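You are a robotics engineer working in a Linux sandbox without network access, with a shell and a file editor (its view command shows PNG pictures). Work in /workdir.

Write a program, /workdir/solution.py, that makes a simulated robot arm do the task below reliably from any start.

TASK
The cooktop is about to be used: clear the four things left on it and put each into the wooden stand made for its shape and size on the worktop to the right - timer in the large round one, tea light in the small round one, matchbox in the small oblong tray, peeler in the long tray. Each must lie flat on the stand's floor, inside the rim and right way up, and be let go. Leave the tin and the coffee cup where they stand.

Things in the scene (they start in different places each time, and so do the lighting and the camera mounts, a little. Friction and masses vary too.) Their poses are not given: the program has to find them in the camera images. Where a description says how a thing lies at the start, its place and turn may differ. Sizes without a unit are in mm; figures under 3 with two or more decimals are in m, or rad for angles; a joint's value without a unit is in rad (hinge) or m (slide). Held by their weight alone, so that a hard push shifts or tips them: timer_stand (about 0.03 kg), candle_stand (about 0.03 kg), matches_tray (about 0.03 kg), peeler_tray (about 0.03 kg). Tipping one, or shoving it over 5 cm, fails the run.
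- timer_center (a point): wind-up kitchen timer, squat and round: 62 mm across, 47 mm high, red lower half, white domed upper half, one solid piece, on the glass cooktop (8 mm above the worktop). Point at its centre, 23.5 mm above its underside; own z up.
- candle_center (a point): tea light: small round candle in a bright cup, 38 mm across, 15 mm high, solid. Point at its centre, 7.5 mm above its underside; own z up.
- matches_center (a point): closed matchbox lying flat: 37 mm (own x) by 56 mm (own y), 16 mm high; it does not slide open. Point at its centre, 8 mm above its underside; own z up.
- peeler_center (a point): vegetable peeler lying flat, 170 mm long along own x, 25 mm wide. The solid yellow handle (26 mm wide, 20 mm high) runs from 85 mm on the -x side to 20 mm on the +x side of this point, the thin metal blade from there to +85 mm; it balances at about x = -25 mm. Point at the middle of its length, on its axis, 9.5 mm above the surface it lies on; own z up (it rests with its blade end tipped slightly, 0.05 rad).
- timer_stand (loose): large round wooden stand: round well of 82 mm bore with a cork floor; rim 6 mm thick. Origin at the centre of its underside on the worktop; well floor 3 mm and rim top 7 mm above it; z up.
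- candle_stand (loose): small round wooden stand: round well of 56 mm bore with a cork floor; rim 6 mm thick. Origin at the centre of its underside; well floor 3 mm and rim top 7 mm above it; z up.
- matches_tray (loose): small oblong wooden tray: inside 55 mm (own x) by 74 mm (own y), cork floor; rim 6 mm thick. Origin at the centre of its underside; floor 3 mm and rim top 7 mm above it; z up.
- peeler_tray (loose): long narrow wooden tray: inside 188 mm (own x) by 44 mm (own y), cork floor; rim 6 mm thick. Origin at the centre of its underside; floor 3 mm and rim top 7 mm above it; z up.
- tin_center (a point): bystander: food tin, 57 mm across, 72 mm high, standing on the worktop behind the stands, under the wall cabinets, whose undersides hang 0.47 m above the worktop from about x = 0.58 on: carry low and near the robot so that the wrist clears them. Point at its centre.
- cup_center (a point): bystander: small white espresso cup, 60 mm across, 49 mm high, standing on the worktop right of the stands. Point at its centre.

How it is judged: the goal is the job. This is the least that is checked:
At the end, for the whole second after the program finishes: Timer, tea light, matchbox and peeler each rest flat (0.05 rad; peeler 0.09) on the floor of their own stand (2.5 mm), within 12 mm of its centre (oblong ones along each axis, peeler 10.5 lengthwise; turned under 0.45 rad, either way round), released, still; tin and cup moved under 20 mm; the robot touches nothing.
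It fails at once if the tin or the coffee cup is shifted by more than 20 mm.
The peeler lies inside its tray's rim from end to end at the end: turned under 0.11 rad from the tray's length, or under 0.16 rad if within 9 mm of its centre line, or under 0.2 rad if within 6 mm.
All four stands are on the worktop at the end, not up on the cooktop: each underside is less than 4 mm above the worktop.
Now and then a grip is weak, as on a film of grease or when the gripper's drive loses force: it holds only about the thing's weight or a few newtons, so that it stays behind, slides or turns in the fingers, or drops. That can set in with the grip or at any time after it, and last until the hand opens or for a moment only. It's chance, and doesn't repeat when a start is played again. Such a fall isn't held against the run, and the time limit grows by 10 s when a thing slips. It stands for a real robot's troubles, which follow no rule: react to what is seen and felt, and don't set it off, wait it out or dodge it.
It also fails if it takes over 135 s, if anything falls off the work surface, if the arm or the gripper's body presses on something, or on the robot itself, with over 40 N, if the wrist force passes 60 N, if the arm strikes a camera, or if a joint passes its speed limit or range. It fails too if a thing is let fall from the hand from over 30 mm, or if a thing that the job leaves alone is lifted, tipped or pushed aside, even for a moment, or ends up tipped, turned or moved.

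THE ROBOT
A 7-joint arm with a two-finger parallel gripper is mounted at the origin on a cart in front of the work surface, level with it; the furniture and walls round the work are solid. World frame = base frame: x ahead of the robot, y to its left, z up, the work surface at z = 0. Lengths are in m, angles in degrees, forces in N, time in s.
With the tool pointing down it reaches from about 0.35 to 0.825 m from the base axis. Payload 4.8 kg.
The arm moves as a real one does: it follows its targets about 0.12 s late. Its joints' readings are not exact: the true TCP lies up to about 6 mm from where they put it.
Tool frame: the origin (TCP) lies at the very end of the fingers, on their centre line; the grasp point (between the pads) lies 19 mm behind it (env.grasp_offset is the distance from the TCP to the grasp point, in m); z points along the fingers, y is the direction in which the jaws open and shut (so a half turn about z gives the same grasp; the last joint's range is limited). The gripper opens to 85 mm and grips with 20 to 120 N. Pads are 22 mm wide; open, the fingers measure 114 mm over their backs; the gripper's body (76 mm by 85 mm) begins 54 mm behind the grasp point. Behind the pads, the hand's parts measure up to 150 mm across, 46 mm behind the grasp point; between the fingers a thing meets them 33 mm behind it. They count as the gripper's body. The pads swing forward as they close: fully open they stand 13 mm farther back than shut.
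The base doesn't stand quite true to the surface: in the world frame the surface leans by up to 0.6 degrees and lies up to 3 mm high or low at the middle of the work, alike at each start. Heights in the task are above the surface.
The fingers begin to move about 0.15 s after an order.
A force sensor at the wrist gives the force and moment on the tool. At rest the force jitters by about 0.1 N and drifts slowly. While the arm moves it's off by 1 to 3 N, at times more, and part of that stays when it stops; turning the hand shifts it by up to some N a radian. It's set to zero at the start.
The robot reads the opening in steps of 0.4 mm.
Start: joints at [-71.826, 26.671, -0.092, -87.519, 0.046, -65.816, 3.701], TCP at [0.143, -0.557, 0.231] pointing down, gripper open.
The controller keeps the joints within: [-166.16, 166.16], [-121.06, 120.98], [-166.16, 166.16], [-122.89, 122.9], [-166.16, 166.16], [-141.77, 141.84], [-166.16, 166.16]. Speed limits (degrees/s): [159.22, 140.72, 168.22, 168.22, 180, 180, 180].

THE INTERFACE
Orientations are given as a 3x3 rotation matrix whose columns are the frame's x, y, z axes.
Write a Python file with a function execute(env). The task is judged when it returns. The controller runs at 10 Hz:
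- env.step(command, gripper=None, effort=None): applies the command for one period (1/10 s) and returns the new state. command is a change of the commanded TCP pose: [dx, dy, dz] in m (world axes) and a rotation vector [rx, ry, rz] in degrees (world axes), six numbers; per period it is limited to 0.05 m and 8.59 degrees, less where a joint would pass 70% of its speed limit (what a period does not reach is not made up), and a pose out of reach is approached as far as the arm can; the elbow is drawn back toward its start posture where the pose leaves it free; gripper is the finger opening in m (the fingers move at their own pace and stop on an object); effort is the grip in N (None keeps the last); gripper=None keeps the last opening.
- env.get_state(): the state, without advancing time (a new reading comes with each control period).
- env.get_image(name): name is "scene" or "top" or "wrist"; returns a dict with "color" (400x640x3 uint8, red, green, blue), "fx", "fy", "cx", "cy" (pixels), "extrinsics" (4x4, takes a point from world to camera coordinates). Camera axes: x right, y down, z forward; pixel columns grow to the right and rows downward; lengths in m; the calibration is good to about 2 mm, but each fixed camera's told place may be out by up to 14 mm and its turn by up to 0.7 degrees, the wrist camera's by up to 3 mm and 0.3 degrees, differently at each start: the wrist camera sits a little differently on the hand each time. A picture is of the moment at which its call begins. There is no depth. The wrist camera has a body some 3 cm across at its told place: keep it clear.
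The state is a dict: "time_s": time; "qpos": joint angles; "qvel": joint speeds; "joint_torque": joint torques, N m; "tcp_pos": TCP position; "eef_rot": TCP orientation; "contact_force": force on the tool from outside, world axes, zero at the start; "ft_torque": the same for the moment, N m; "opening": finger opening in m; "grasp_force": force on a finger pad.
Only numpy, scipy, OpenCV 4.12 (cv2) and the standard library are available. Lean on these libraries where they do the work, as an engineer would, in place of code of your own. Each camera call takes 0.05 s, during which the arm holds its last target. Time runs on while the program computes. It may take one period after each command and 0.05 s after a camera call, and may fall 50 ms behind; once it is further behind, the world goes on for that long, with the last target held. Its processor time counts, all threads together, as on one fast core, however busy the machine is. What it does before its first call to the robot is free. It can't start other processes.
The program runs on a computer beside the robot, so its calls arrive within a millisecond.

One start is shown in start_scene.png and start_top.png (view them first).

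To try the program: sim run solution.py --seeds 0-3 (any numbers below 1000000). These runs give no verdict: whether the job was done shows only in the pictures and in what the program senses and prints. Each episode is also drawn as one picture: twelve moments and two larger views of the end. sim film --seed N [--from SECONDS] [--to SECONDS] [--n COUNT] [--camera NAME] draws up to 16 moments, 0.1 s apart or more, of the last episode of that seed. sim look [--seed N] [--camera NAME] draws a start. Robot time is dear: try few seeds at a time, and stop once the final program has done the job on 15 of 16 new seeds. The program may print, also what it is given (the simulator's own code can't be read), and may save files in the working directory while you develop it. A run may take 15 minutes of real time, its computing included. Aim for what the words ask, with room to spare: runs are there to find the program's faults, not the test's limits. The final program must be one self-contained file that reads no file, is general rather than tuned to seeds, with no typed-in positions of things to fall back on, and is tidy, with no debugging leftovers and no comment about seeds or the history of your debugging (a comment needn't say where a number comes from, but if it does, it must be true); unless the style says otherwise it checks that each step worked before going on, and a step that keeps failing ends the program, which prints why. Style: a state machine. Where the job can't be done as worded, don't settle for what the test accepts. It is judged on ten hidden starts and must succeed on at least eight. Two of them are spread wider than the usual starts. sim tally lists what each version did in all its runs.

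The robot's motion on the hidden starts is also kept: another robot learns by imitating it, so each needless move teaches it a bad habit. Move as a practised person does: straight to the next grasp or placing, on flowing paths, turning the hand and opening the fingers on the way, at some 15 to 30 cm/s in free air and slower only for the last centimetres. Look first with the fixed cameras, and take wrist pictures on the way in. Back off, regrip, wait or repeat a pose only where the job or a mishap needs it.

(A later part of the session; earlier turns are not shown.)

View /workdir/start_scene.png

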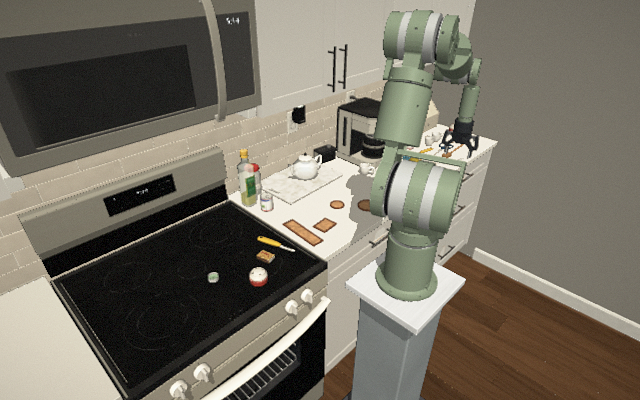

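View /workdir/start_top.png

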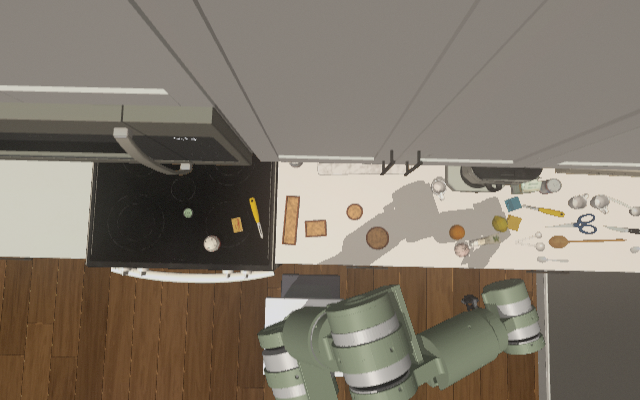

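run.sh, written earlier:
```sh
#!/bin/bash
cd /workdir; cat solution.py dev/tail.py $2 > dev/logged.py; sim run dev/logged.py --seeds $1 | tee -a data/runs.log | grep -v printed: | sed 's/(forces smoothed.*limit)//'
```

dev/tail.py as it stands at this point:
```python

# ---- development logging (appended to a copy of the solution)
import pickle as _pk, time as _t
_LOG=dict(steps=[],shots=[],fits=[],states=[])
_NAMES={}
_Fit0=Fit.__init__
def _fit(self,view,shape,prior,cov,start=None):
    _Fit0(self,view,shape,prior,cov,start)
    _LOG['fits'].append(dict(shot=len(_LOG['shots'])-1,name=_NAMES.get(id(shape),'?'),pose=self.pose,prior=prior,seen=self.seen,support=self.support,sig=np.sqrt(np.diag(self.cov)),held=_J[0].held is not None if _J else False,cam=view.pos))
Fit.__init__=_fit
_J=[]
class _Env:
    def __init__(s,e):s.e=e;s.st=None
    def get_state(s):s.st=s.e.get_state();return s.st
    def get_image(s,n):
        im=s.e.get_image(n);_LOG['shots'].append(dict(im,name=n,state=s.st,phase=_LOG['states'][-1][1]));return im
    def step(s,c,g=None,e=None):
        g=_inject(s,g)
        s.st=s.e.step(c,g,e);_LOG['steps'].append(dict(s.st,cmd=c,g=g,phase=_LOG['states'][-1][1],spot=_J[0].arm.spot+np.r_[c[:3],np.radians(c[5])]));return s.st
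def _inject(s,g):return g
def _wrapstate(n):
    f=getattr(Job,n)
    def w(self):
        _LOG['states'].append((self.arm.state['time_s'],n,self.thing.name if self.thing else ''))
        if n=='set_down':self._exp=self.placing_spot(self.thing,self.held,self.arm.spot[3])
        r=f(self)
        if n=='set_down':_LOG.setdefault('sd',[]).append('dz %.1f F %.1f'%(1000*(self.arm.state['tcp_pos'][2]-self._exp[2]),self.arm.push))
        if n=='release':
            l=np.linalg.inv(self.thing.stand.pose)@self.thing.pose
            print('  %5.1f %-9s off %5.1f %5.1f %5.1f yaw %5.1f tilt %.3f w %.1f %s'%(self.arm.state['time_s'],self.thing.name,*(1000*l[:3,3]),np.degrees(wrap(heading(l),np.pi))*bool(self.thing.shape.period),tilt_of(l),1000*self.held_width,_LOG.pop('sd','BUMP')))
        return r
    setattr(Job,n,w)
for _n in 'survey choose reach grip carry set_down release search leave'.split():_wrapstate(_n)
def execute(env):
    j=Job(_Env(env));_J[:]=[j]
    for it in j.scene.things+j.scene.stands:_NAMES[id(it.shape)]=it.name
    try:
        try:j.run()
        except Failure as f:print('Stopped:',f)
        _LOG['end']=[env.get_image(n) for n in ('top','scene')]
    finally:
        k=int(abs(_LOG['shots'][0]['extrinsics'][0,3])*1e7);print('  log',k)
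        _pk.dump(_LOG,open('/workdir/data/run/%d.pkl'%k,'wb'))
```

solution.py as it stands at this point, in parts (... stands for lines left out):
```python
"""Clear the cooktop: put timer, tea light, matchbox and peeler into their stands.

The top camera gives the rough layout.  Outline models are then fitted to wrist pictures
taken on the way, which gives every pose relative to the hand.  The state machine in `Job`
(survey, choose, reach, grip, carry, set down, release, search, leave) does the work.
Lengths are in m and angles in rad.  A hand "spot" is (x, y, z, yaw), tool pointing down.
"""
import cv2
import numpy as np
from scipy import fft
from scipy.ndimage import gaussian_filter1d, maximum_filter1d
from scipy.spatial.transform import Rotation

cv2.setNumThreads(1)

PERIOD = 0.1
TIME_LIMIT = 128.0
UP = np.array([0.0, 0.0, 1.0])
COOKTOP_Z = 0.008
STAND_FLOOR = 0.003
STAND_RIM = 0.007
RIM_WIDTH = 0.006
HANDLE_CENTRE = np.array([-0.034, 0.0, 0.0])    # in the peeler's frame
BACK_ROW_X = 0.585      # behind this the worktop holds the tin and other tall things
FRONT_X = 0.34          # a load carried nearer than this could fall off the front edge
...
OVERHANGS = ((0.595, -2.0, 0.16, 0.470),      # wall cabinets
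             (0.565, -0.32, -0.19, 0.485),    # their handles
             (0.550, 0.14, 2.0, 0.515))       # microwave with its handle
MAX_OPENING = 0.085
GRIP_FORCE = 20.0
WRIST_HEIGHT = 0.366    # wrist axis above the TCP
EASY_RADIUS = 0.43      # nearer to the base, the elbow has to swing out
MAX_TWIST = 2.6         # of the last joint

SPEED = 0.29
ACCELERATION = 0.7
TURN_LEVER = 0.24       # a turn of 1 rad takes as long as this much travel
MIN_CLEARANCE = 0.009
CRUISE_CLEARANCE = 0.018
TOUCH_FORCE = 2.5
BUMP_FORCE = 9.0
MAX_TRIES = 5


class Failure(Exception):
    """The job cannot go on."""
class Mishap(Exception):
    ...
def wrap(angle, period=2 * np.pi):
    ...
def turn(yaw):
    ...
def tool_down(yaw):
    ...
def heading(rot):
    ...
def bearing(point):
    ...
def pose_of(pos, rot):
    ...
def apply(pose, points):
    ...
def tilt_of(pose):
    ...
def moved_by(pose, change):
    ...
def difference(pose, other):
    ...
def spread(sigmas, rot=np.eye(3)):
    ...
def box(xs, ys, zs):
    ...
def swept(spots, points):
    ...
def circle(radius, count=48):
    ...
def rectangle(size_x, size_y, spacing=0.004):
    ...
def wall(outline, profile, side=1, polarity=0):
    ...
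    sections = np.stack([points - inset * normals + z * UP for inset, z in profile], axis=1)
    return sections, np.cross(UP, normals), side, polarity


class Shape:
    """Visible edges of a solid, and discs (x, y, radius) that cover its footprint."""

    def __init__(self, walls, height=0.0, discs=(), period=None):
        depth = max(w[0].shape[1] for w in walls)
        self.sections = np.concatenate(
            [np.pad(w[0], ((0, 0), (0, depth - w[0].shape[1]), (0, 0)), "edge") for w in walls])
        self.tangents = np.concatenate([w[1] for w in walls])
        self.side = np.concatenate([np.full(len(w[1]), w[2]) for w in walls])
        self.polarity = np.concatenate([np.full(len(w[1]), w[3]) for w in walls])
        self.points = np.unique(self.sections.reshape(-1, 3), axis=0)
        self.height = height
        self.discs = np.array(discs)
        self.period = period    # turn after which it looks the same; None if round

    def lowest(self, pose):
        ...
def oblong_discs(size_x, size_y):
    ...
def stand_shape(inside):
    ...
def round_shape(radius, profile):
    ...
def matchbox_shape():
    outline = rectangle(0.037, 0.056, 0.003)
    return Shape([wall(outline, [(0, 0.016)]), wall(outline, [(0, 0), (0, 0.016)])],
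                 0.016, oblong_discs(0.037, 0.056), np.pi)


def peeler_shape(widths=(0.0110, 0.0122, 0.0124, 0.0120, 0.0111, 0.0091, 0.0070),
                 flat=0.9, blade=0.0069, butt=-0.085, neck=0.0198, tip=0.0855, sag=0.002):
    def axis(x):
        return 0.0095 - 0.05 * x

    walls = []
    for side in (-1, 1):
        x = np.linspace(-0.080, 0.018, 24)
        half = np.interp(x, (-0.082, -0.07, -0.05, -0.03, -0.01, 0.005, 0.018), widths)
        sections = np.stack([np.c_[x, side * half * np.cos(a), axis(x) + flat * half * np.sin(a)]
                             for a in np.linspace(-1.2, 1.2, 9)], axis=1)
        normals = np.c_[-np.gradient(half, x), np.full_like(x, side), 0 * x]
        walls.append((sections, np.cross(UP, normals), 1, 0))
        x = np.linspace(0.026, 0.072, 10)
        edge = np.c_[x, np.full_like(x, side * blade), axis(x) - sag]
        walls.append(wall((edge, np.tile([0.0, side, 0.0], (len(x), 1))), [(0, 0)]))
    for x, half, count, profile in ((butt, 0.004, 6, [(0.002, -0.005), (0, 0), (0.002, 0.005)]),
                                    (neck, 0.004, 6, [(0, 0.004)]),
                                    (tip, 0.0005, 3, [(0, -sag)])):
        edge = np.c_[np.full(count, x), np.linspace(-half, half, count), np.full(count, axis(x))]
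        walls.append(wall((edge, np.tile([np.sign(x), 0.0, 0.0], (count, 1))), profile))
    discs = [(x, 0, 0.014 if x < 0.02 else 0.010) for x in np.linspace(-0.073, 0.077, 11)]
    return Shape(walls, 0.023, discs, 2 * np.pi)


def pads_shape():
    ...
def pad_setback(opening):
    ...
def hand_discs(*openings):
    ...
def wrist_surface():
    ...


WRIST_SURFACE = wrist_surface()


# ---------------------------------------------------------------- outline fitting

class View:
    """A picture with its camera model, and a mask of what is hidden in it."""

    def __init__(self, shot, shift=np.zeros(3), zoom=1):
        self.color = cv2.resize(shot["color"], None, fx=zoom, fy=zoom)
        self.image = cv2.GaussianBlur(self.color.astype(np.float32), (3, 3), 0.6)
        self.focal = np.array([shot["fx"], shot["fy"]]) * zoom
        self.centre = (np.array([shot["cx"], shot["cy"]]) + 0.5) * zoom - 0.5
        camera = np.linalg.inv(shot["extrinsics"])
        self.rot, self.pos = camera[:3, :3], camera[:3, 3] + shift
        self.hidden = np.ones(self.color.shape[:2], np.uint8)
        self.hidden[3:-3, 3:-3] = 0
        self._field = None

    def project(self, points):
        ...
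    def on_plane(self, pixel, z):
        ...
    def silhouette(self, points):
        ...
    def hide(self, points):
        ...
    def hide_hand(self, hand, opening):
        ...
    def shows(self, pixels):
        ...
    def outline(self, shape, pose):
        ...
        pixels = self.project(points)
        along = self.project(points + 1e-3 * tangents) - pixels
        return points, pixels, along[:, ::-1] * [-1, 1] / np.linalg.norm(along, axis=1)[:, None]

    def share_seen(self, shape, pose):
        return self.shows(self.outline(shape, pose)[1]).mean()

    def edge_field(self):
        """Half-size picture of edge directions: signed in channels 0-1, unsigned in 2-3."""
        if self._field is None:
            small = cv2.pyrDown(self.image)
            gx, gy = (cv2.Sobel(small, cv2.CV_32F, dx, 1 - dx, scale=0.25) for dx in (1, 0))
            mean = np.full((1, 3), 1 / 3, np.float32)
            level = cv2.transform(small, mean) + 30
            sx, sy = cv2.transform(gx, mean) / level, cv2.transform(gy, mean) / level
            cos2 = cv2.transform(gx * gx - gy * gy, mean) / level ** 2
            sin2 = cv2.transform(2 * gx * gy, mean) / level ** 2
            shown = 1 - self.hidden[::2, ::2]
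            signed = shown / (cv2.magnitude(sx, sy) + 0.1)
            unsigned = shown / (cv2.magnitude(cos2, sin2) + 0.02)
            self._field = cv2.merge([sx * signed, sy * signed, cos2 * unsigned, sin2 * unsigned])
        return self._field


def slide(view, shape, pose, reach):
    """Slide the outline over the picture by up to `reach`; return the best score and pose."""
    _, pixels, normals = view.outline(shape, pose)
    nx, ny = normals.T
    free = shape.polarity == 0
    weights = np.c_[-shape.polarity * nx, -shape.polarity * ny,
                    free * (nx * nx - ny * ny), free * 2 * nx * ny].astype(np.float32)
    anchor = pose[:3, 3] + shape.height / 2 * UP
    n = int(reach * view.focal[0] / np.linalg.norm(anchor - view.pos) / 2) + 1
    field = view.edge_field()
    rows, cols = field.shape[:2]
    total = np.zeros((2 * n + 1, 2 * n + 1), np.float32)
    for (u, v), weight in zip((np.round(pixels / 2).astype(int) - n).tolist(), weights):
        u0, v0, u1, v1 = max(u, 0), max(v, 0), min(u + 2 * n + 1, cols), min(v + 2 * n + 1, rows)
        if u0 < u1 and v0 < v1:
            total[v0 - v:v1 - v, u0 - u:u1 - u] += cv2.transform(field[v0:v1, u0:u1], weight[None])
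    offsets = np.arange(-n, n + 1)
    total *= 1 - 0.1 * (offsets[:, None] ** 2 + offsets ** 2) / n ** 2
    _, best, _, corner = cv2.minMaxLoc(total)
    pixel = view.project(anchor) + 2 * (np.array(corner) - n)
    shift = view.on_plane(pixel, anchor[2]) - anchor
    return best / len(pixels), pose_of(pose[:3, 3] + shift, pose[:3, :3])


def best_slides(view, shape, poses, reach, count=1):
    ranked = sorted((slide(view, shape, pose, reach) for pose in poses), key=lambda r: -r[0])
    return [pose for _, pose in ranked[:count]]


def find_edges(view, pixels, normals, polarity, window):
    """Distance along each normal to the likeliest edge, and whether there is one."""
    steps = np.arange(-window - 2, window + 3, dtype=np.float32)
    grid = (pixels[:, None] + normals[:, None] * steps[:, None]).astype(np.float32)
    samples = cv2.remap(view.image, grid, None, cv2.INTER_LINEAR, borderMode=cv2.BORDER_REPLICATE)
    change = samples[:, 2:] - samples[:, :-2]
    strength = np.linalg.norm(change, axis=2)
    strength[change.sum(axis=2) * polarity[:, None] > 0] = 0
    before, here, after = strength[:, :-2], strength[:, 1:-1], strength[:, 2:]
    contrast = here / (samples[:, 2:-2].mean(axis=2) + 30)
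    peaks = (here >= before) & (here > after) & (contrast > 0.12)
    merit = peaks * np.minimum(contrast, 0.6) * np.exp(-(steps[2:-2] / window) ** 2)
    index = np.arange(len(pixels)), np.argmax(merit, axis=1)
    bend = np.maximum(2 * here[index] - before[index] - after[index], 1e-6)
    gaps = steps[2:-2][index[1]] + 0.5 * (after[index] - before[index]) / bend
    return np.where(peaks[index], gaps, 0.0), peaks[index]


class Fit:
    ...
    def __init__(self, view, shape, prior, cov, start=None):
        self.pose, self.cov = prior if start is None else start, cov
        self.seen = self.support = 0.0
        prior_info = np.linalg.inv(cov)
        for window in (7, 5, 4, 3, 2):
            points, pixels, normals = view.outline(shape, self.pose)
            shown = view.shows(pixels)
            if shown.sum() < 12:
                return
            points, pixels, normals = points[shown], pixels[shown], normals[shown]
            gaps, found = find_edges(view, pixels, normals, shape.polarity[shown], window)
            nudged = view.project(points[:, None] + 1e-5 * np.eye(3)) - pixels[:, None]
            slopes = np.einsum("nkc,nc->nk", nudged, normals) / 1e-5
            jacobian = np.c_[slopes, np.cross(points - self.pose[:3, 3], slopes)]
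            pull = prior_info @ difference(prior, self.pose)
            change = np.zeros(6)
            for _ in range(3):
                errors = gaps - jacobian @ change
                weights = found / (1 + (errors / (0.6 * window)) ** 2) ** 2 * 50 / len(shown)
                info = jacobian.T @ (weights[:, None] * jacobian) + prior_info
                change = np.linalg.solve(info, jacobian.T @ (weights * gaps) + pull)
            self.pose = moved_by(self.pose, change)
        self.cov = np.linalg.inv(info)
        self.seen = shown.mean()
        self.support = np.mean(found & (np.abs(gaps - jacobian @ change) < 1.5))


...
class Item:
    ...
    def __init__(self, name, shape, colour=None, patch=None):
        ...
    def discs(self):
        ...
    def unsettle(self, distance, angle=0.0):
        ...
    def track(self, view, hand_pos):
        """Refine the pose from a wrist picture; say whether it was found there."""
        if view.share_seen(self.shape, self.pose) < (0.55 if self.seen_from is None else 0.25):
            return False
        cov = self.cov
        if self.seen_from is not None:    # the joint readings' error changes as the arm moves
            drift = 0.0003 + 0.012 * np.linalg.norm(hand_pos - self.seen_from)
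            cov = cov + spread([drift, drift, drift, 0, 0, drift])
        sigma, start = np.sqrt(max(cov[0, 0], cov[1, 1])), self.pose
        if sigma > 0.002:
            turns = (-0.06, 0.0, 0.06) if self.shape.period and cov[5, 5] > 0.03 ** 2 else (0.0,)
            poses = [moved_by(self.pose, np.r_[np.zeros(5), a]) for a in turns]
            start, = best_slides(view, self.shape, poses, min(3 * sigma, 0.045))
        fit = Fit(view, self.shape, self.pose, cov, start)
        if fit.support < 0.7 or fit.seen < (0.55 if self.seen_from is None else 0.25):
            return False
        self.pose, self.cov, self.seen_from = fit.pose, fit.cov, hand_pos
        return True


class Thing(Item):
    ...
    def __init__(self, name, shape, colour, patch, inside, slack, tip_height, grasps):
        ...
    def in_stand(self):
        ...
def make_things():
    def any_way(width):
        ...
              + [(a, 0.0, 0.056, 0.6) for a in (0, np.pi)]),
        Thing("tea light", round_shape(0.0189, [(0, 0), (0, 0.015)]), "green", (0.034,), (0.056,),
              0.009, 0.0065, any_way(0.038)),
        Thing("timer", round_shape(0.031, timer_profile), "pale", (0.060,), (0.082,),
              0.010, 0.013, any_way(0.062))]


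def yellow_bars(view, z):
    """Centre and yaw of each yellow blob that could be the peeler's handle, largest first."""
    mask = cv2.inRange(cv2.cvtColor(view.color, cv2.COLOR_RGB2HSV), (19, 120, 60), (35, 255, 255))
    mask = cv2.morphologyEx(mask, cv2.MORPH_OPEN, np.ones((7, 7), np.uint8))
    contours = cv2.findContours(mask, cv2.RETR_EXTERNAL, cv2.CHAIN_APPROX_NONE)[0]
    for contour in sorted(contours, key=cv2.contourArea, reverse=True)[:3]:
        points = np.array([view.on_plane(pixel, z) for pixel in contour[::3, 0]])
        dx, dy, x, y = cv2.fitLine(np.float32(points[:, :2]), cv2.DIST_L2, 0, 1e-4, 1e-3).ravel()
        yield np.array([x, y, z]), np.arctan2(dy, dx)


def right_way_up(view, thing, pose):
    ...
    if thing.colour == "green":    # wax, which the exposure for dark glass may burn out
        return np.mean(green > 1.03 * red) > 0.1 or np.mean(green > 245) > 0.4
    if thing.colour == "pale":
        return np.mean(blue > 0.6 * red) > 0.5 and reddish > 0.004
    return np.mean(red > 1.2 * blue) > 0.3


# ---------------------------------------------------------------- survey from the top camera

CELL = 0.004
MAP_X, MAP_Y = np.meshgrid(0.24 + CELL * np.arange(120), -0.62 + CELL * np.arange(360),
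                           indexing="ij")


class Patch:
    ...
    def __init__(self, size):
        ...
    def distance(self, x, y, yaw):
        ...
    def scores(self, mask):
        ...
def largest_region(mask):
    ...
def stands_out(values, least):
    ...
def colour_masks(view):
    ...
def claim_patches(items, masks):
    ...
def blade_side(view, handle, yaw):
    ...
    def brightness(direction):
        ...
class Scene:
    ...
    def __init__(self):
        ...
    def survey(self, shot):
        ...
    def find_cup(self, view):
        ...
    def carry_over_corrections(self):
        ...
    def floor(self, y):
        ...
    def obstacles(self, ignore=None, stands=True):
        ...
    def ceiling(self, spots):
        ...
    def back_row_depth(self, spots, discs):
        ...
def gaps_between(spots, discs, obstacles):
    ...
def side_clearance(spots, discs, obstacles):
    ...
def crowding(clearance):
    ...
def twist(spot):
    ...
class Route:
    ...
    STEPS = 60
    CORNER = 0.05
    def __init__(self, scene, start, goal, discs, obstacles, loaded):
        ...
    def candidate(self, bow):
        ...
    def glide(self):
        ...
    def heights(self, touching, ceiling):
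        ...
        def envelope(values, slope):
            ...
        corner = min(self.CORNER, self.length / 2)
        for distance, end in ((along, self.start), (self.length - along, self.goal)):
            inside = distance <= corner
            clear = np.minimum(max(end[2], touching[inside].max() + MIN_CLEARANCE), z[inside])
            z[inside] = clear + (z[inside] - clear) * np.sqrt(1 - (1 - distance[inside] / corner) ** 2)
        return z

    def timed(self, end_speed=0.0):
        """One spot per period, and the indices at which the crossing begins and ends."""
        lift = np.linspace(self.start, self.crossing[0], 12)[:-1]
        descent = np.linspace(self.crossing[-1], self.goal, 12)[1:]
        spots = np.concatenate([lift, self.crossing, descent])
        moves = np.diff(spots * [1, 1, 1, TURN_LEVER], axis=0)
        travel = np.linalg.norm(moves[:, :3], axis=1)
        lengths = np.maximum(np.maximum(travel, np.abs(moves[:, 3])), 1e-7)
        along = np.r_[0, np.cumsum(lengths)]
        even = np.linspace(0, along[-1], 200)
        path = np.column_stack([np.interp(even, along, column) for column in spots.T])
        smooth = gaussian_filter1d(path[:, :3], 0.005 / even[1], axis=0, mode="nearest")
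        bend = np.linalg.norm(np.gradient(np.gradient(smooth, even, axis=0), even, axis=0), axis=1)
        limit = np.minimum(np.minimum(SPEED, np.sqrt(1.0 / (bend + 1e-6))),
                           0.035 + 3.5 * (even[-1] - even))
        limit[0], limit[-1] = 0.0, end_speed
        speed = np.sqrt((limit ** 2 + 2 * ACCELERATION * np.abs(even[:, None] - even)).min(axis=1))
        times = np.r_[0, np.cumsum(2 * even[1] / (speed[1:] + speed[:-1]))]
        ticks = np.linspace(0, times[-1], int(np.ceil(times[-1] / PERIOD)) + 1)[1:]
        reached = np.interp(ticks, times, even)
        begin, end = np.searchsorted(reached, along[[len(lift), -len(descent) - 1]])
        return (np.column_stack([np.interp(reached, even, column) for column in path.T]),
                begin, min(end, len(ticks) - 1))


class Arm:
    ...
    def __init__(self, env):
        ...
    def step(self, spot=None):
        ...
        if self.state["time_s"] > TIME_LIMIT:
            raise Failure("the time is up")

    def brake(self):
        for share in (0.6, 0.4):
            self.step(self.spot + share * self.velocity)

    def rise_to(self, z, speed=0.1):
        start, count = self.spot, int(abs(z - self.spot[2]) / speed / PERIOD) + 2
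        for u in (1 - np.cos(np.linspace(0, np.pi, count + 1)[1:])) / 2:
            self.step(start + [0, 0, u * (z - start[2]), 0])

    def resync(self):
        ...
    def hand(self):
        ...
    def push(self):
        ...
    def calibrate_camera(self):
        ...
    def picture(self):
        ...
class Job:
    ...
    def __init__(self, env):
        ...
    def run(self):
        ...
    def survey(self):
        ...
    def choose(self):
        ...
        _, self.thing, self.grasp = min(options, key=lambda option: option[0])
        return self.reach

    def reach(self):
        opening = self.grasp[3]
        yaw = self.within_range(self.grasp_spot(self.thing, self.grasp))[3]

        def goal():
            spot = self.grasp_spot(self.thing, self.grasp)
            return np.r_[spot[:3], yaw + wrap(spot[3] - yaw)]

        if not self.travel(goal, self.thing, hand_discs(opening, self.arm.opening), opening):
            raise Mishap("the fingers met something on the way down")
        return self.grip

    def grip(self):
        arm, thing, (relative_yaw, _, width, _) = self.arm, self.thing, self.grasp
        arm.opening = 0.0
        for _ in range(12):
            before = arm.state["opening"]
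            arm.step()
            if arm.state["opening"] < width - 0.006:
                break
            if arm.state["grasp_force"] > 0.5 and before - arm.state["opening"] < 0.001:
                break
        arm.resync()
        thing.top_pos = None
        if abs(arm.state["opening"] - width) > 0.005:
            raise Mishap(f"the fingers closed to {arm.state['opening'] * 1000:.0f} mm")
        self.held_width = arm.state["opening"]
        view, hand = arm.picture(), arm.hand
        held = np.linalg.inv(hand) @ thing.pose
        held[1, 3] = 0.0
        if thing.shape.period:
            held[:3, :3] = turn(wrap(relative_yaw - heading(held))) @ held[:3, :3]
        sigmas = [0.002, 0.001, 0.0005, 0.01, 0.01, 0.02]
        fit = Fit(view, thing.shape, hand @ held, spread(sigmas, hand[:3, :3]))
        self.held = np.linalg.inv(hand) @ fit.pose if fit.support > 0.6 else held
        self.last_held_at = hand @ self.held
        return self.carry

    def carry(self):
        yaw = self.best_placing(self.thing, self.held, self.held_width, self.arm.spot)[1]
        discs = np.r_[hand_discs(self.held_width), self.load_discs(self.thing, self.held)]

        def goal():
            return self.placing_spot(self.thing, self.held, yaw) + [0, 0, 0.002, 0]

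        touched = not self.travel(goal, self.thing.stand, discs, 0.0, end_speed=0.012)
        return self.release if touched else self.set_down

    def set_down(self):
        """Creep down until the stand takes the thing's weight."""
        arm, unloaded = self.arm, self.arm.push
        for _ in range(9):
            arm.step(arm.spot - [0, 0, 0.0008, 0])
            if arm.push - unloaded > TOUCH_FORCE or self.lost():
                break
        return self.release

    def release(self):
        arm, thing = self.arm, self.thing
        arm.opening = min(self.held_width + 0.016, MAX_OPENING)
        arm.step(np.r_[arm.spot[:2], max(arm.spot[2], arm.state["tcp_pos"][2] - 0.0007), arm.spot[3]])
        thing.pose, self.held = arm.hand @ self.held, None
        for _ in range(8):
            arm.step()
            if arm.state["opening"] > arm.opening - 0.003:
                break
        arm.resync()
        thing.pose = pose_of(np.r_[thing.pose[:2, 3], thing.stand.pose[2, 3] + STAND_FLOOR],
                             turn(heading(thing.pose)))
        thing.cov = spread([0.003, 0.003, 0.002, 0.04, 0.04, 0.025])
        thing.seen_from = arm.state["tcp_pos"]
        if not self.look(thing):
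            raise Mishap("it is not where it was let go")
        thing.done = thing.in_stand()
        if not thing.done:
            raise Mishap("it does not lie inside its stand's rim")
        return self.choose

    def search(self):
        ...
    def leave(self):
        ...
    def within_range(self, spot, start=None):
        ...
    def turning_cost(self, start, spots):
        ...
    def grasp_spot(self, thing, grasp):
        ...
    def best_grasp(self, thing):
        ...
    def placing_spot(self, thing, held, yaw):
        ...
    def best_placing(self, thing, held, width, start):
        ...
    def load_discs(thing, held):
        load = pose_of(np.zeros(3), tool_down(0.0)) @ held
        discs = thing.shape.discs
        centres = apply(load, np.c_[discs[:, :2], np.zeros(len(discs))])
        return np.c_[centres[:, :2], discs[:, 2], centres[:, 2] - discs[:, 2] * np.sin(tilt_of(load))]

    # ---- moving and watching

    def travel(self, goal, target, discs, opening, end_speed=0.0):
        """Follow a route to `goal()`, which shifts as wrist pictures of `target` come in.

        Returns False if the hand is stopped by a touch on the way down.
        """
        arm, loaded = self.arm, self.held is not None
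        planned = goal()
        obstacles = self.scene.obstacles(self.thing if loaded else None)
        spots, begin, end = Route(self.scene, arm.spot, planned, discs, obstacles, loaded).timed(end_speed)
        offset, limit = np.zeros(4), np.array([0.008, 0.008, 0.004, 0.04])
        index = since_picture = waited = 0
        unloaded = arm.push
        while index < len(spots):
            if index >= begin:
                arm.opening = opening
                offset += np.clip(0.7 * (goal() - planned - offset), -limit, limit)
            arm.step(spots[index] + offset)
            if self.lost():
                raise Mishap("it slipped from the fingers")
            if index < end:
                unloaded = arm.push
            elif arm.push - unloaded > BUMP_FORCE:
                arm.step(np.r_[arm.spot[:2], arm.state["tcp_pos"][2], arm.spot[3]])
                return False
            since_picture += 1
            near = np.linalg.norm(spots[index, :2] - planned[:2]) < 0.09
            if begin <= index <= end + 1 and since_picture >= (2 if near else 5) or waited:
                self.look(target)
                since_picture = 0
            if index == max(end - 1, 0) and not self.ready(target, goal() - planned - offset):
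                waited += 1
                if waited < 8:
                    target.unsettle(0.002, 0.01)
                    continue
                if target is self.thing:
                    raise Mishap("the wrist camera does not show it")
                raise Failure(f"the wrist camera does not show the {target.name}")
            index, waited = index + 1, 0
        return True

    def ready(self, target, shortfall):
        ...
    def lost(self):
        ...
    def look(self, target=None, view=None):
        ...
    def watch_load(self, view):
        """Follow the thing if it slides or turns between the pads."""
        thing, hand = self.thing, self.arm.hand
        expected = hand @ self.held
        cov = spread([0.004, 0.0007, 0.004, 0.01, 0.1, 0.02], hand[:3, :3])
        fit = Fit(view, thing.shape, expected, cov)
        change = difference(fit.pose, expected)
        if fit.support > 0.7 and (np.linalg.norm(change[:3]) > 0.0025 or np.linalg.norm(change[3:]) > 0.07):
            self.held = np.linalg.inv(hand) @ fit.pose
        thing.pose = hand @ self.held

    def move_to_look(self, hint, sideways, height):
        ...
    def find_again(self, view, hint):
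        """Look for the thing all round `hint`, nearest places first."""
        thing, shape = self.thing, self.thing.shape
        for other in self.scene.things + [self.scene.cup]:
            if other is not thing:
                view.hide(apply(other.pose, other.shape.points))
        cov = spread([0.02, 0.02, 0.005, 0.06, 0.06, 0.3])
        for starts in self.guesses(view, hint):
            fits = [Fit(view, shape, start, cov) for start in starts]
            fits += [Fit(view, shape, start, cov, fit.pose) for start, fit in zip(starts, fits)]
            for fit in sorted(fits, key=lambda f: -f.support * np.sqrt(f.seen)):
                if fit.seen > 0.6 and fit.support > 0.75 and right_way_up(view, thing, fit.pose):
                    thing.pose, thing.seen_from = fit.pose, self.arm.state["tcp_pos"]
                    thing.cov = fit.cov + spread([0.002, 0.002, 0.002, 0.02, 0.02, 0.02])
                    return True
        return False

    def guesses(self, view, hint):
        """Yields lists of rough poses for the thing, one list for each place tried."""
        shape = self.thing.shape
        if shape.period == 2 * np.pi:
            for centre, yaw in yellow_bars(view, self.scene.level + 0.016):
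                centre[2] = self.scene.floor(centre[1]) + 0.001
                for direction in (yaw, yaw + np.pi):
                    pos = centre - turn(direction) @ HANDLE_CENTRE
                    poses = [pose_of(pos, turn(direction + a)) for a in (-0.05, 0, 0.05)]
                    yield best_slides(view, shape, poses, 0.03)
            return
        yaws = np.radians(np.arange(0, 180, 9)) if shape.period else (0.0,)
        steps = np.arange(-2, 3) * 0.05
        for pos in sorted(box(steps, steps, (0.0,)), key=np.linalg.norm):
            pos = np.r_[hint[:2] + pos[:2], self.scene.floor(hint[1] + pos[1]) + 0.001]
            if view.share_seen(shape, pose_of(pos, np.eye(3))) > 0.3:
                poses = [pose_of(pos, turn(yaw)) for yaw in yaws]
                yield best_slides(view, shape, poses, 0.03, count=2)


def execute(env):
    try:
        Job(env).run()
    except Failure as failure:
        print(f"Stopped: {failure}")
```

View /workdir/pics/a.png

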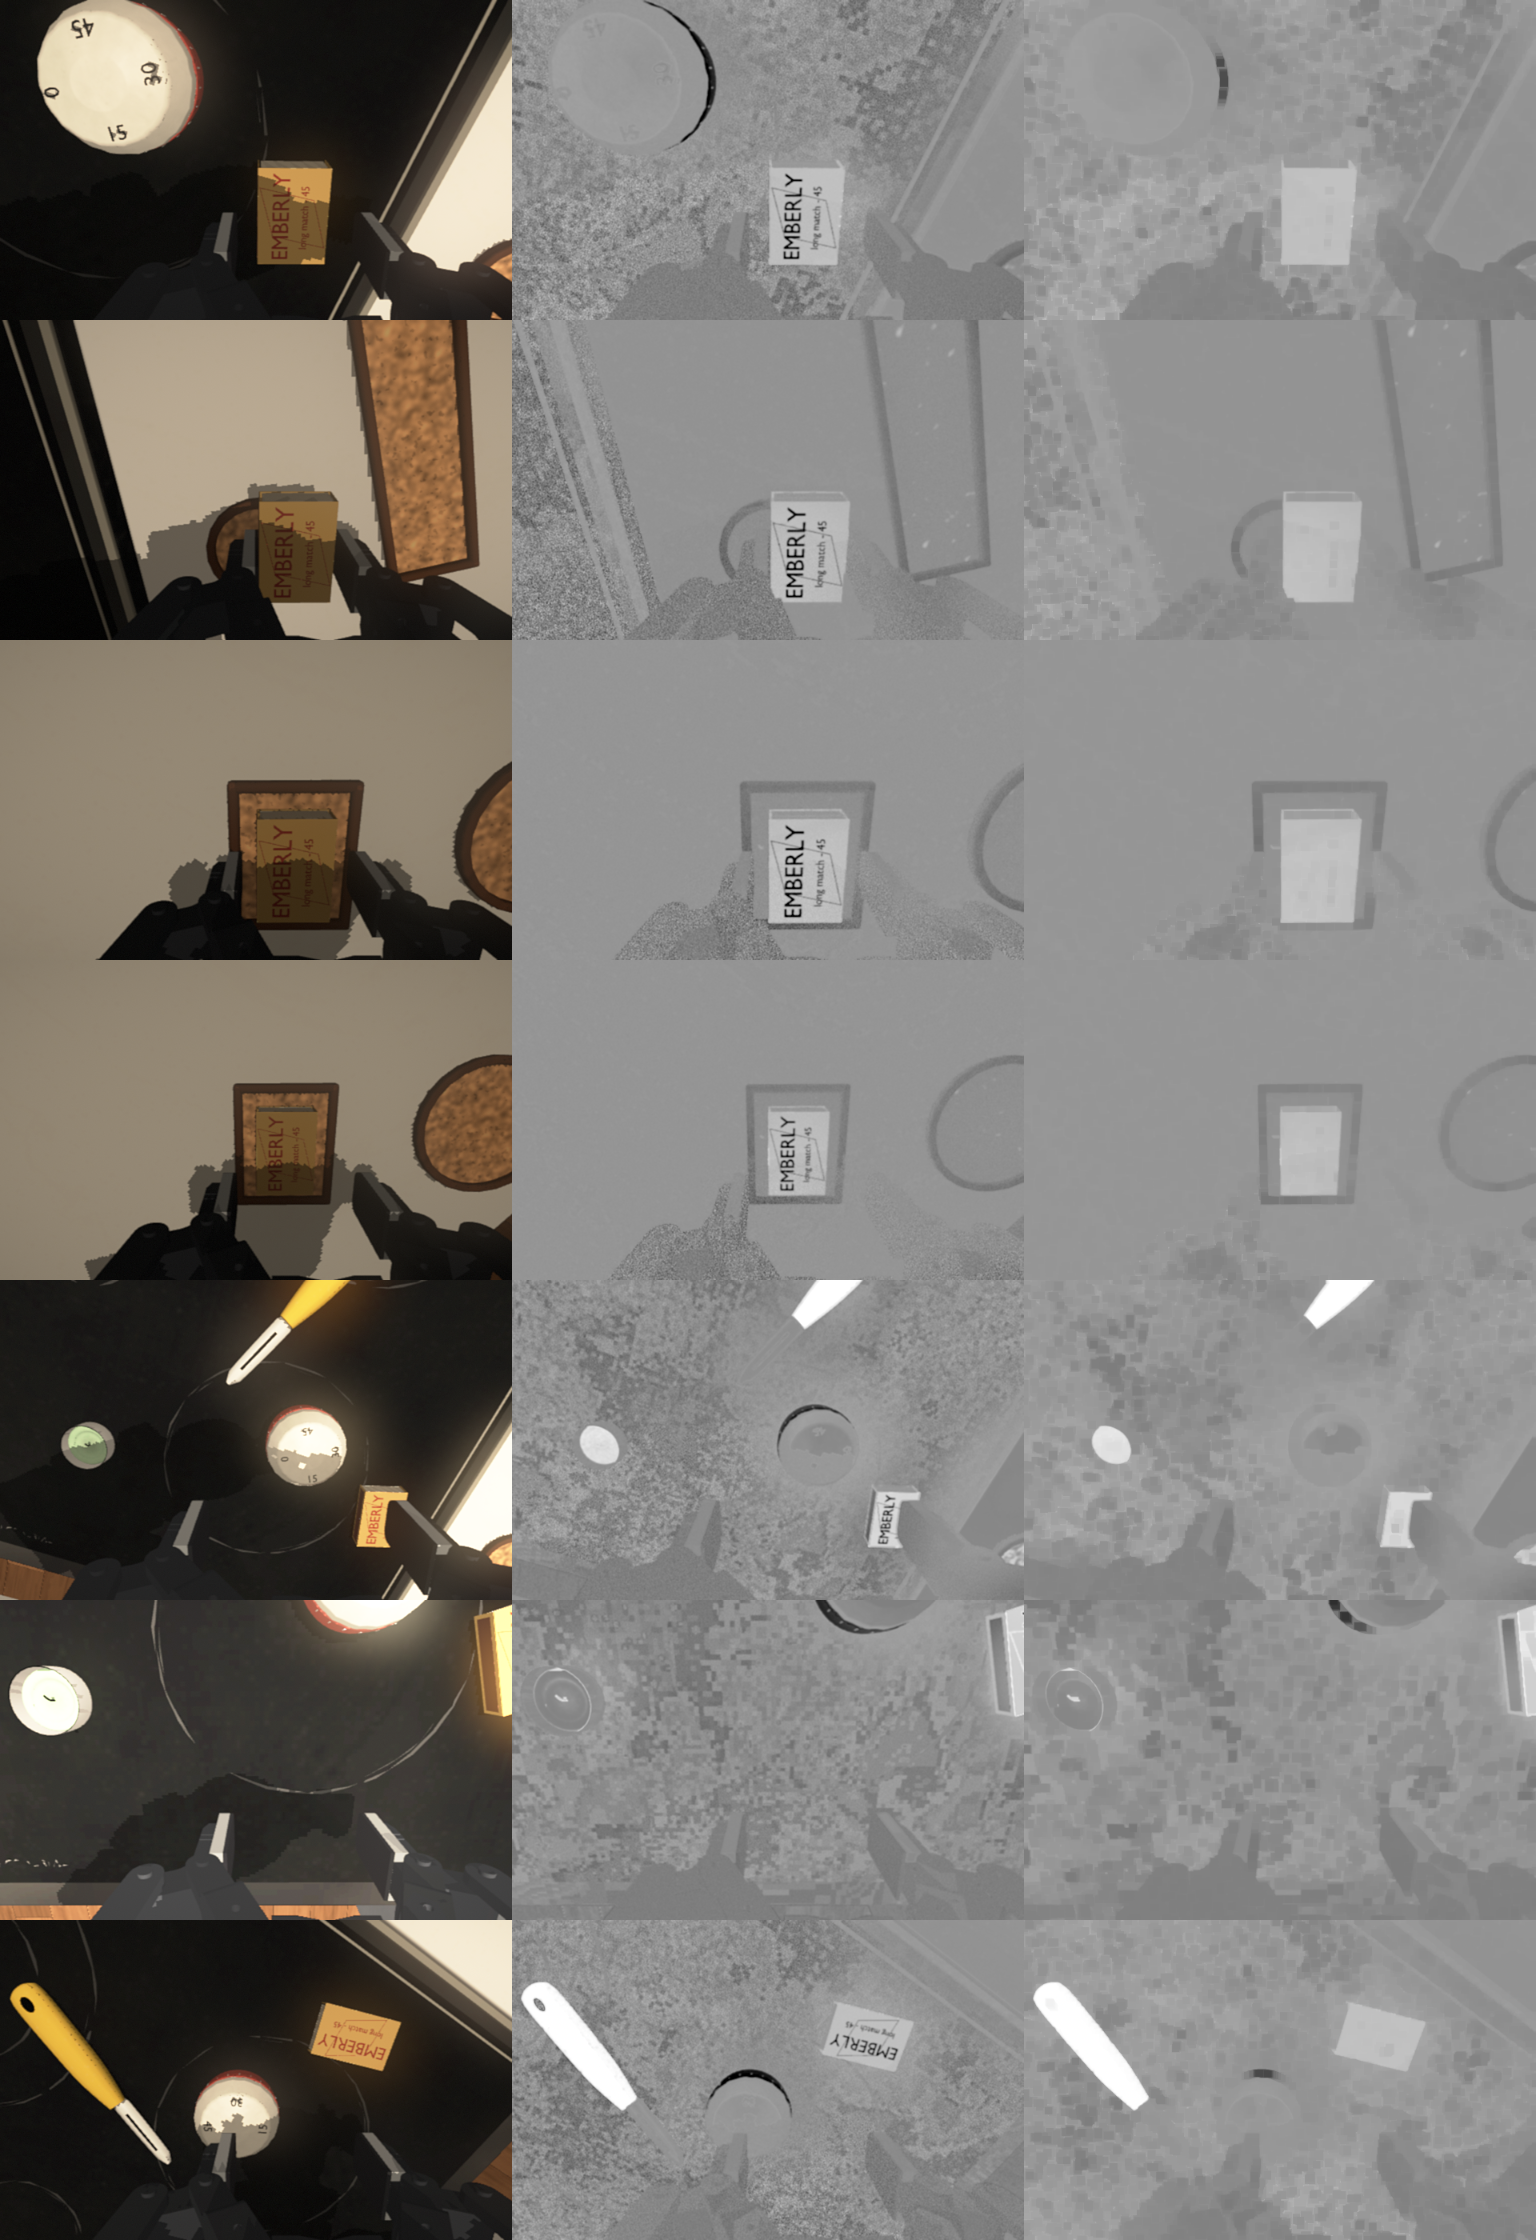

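```bash
cd /workdir; cat > dev/ed.py <<'E'
s=open('/workdir/solution.py').read()
def rep(a,b):
    global s
    assert s.count(a)==1,(s.count(a),a)
    s=s.replace(a,b)
def between(a,b,new):
    global s
    i=s.index(a);j=s.index(b,i);s=s[:i]+new+s[j:]
def save():open('/workdir/solution.py','w').write(s)
E
python3 - <<'E'
exec(open('/workdir/dev/ed.py').read())
rep("discs=(), period=None):","discs=(), period=None, yellow=False):")
rep("None if round\n","None if round\n        self.yellow = yellow    # whether its edges show in tint rather than in brightness\n")
rep("oblong_discs(0.037, 0.056), np.pi)","oblong_discs(0.037, 0.056), np.pi, yellow=True)")
rep("discs, 2 * np.pi)","discs, 2 * np.pi, yellow=True)")
rep("self._field = None\n\n","self._fields = {}\n\n")
rep("import cv2\n","from functools import cached_property\n\nimport cv2\n")
between("    def edge_field(self)","def slide(",'''    @cached_property
    def tint(self):
        """Above zero for yellow and green, below for red, zero for cork and greys, even in shade."""
        tint = cv2.transform(self.image, np.float32([[-0.42, 1.0, -0.58]]))
        tint /= cv2.transform(self.image, np.ones((1, 3), np.float32)) + 45
        return tint - np.median(tint[::8, ::8])

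    @cached_property
    def plain_tint(self):
        """The tint without thin red print."""
        return cv2.morphologyEx(self.tint, cv2.MORPH_CLOSE, np.ones((9, 9), np.uint8))

    def edge_field(self, yellow):
        """Half-size picture of edge directions: signed in channels 0-1, unsigned in 2-3."""
        if yellow not in self._fields:
            def gradients(picture):
                return [cv2.Sobel(picture, cv2.CV_32F, dx, 1 - dx, scale=0.25) for dx in (1, 0)]

            small = cv2.pyrDown(self.image)
            gx, gy = gradients(small)
            mean = np.full((1, 3), 1 / 3, np.float32)
            level = cv2.transform(small, mean) + 30
            sx, sy = cv2.transform(gx, mean) / level, cv2.transform(gy, mean) / level
            cos2 = cv2.transform(gx * gx - gy * gy, mean) / level ** 2
            sin2 = cv2.transform(2 * gx * gy, mean) / level ** 2
            if yellow:
                tx, ty = gradients(cv2.pyrDown(self.plain_tint) * TINT_GAIN / 2)
                cos2, sin2 = 0.05 * cos2 + tx * tx - ty * ty, 0.05 * sin2 + 2 * tx * ty
            shown = 1 - self.hidden[::2, ::2]
            signed = shown / (cv2.magnitude(sx, sy) + 0.1)
            unsigned = shown / (cv2.magnitude(cos2, sin2) + 0.02)
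            self._fields[yellow] = cv2.merge(
                [sx * signed, sy * signed, cos2 * unsigned, sin2 * unsigned])
        return self._fields[yellow]


''')
rep("view.edge_field()","view.edge_field(shape.yellow)")
rep("class View:","TINT_GAIN = 20.0    # makes a step in tint comparable with a relative step in brightness\n\n\nclass View:")
rep("def find_edges(view, pixels, normals, polarity, window):","def find_edges(view, pixels, normals, polarity, yellow, window):")
rep('''    strength[change.sum''','''    level = samples[:, 1:-1].mean(axis=2)
    if yellow:
        tint = cv2.remap(view.plain_tint, grid, None, cv2.INTER_LINEAR)
        falling = np.maximum(tint[:, :-2] - tint[:, 2:], 0)
        strength = np.hypot(0.4 * strength, TINT_GAIN * level * falling)
    strength[change.sum''')
rep("(samples[:, 2:-2].mean(axis=2) + 30)","(level[:, 1:-1] + 30)")
rep("find_edges(view, pixels, normals, shape.polarity[shown], window)","find_edges(view, pixels, normals, shape.polarity[shown], shape.yellow,\n                                     window)")
between("def yellow_bars","# ---------------------------------------------------------------- survey",'''def tinted_blobs(view, z):
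    """Centre and yaw of the longer side of the largest yellow or green blobs."""
    mask = np.uint8(view.plain_tint > 0.022) & (1 - view.hidden)
    mask = cv2.morphologyEx(mask, cv2.MORPH_OPEN, np.ones((11, 11), np.uint8))
    contours = cv2.findContours(mask, cv2.RETR_EXTERNAL, cv2.CHAIN_APPROX_NONE)[0]
    for contour in sorted(contours, key=cv2.contourArea, reverse=True)[:4]:
        points = np.array([view.on_plane(pixel, z) for pixel in contour[::3, 0]])
        (x, y), (a, b), angle = cv2.minAreaRect(np.float32(points[:, :2]))
        yield np.array([x, y, z]), np.radians(angle + 90 * (b > a))


def right_way_up(view, thing, pose):
    """Whether the colours inside a fitted outline are those of this thing's upper side."""
    inside = np.zeros_like(view.hidden)
    cv2.fillConvexPoly(inside, view.silhouette(apply(pose, thing.shape.points)), 1)
    inside = inside > view.hidden
    red, green, blue = view.image[inside].T
    tinted, reddish = np.mean(view.plain_tint[inside] > 0.02), np.mean(view.tint[inside] < -0.025)
    burnt_out = np.mean(green > 240) > 0.4    # by the exposure for the dark glass
    return {"peeler": tinted > 0.3,
            "matchbox": tinted > 0.55 and (burnt_out or np.mean(view.tint[inside] < 0.005) > 0.03),
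            "tea light": burnt_out or (tinted > 0.25 and np.mean(green > 0.97 * red) > 0.25),
            "timer": np.mean(blue > 0.6 * red) > 0.5 and reddish > 0.002}[thing.name]


''')
between("    def guesses(","def execute",'''    def guesses(self, view, hint):
        """Yields rough poses for the thing: at blobs of its colour, then anywhere it is round."""
        shape, scene = self.thing.shape, self.scene

        def resting(xy, yaw=0.0):
            return pose_of(np.r_[xy[:2], scene.floor(xy[1]) + 0.001], turn(yaw))

        for centre, yaw in tinted_blobs(view, scene.floor(hint[1]) + 0.014):
            if shape.period is None:
                yield slide(view, shape, resting(centre), 0.012)[1]
            elif shape.period == np.pi:
                poses = [resting(centre, yaw + np.pi / 2 + a) for a in (-0.2, -0.1, 0, 0.1, 0.2)]
                yield best_slide(view, shape, poses, 0.015)
            else:
                poses = [resting(centre - turn(yaw + end) @ HANDLE_CENTRE, yaw + end + a)
                         for end in (0, np.pi) for a in (-0.06, 0, 0.06)]
                yield best_slide(view, shape, poses, 0.03)
        if shape.period is None:
            steps = np.arange(-3, 4) * 0.04
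            for pose in (resting(hint + offset) for offset in box(steps, steps, (0.0,))):
                if view.share_seen(shape, pose) > 0.3:
                    score, pose = slide(view, shape, pose, 0.023)
                    if score > 0.25:
                        yield pose


''')
between("        cov = spread([0.02, 0.02, 0.005, 0.06","    def guesses(",'''        cov = spread([0.02, 0.02, 0.003, 0.06, 0.06, 0.3])
        fits = [Fit(view, shape, start, cov, Fit(view, shape, start, cov).pose)
                for start in self.guesses(view, hint)]
        for fit in sorted(fits, key=lambda f: -f.support * np.sqrt(f.seen)):
            height = fit.pose[2, 3] - self.scene.floor(fit.pose[1, 3])
            if (fit.seen > 0.6 and fit.support > 0.65 and -0.012 < height < 0.018
                    and right_way_up(view, thing, fit.pose)):
                thing.pose, thing.seen_from = fit.pose, self.arm.state["tcp_pos"]
                thing.cov = fit.cov + spread([0.001, 0.001, 0.002, 0.02, 0.02, 0.02])
                return True
        return False

''')
between("def best_slides","def find_edges",'''def best_slide(view, shape, poses, reach):
    return max((slide(view, shape, pose, reach) for pose in poses), key=lambda r: r[0])[1]


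''')
rep("start, = best_slides(","start = best_slide(")
between("        def goal():\n            return self.placing_spot","        arm.resync()\n        thing.pose = pose_of(np.r_[thing.pose[:2",'''        def goal():
            return self.placing_spot(self.thing, self.held, yaw) + [0, 0, RELEASE_GAP, 0]

        touched = not self.travel(goal, self.thing.stand, discs, 0.0)
        return self.release if touched else self.set_down

    def set_down(self):
        """Let the arm, which lags, come the last millimetres down, or until the thing touches."""
        arm, unloaded = self.arm, self.arm.push
        for _ in range(3):
            if arm.state["tcp_pos"][2] - arm.spot[2] < 0.002 or arm.push - unloaded > TOUCH_FORCE:
                break
            arm.step()
        return self.release

    def release(self):
        arm, thing = self.arm, self.thing
        arm.opening = min(self.held_width + 0.016, MAX_OPENING)
        unloaded = arm.push
        for _ in range(9):
            arm.step()
            if arm.push - unloaded > TOUCH_FORCE:
                arm.yield_upward()
            if arm.state["opening"] < self.held_width + 0.001:
                thing.pose = arm.hand @ self.held
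            if arm.state["opening"] > arm.opening - 0.003:
                break
        self.held = None
''')
rep("thing.cov = spread([0.003, 0.003, 0.002, 0.04, 0.04, 0.025])","thing.cov = spread([0.0018, 0.0018, 0.0015, 0.03, 0.03, 0.025])")
rep('''                arm.step(np.r_[arm.spot[:2], arm.state["tcp_pos"][2], arm.spot[3]])
''','''                arm.yield_upward()
''')
rep("    def rise_to(",'''    def yield_upward(self):
        """Stop pressing down: take the command back up to where the hand is."""
        self.step(np.r_[self.spot[:2], max(self.spot[2], self.state["tcp_pos"][2]), self.spot[3]])

    def rise_to(''')
rep("TOUCH_FORCE =","RELEASE_GAP = 0.0012    # the arm is too stiff to press a thing onto the floor gently\nTOUCH_FORCE =")
rep("opening, end_speed=0.0):","opening):")
rep(".timed(end_speed)",".timed()")
rep("def timed(self, end_speed=0.0):","def timed(self):")
rep("limit[0], limit[-1] = 0.0, end_speed","limit[0] = limit[-1] = 0.0")
between("        fit = Fit(view, thing.shape, expected, cov)","        thing.pose = hand @ self.held\n\n",'''        firm = Fit(view, thing.shape, expected, spread([1e-4] * 3 + [1e-3] * 3))
        loose = Fit(view, thing.shape, expected, cov)
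        if loose.support > max(0.7, firm.support + 0.25):
            self.held = np.linalg.inv(hand) @ loose.pose
''')
save()
E
sed -i "s/if n=='set_down':_LOG/if n=='set_down' :_LOG/" dev/tail.py; dev/run.sh 0-3
```

```text
seed 0: ran (32.4 s)
  peaks : {'wrist_N': 48.71, 'joint_speed': 0.3}
        7.0 tea light off   0.1   0.5   2.6 yaw  -0.0 tilt 0.004 w 36.8 ['dz 2.0 F -0.5']
       13.7 peeler    off  -0.2   0.1   2.4 yaw  -0.0 tilt 0.026 w 24.2 ['dz 1.5 F -0.9']
       22.3 matchbox  off  -1.2   1.0   2.8 yaw   0.5 tilt 0.021 w 37.5 ['dz 2.8 F -0.0']
       30.1 timer     off   0.5   0.3   3.5 yaw  -0.0 tilt 0.010 w 61.4 ['dz 2.4 F -1.4']
    31.0 s: all four things are in their stands
      log 309891
seed 1: ran (32.04 s, 0.14 s of it while the program computed)
  peaks : {'wrist_N': 30.29, 'joint_speed': 0.31}
        8.3 matchbox  off  -0.3   0.2   3.1 yaw  -0.1 tilt 0.007 w 37.9 ['dz 2.6 F -0.0']
       15.5 peeler    off  -1.2  -1.4   3.4 yaw   0.0 tilt 0.044 w 24.2 ['dz 2.1 F -1.7']
    22.2 s, tea light: it is not where it was let go
       29.8 timer     off   1.0  -1.0   3.7 yaw  -0.0 tilt 0.013 w 61.4 ['dz 1.1 F 5.9', 'dz 2.5 F -0.7']
    30.6 s: all four things are in their stands
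      log 293110
seed 2: stopped at 27.92 s: the force at the wrist passed 60 N (27.92 s, 0.05 s of it while the program computed)
  peaks : {'wrist_N': 64.46, 'joint_speed': 0.3}
    6.8 s, peeler: it is not where it was let go
       13.3 matchbox  off  -0.1   0.4   3.3 yaw  -0.1 tilt 0.017 w 37.9 ['dz 0.3 F -0.1', 'dz 1.4 F -0.8']
       21.2 tea light off   1.5  -3.3   4.0 yaw   0.0 tilt 0.035 w 36.0 ['dz 2.1 F -0.3']
      log 265815
seed 3: ran (31.75 s, 0.05 s of it while the program computed)
  peaks : {'wrist_N': 45.66, 'joint_speed': 0.36}
        7.2 peeler    off  -1.1  -1.0   3.7 yaw  -0.2 tilt 0.034 w 24.2 ['dz 1.3 F -1.6']
    14.4 s, tea light: it is not where it was let go
       22.9 matchbox  off   2.5  -0.4   4.0 yaw   0.2 tilt 0.061 w 54.7 ['dz 3.1 F -0.6', 'dz 3.0 F -0.7']
       29.5 timer     off  -1.6  -0.8   3.6 yaw  -0.0 tilt 0.012 w 60.6 ['dz 3.2 F -2.4']
    30.4 s: all four things are in their stands
      log 482729
seed 0 drawn, picture: /workdir/pics/film_40_0.png
seed 1 drawn, picture: /workdir/pics/film_40_1.png
seed 2 drawn, picture: /workdir/pics/film_40_2.png
seed 3 drawn, picture: /workdir/pics/film_40_3.png
4 run
```

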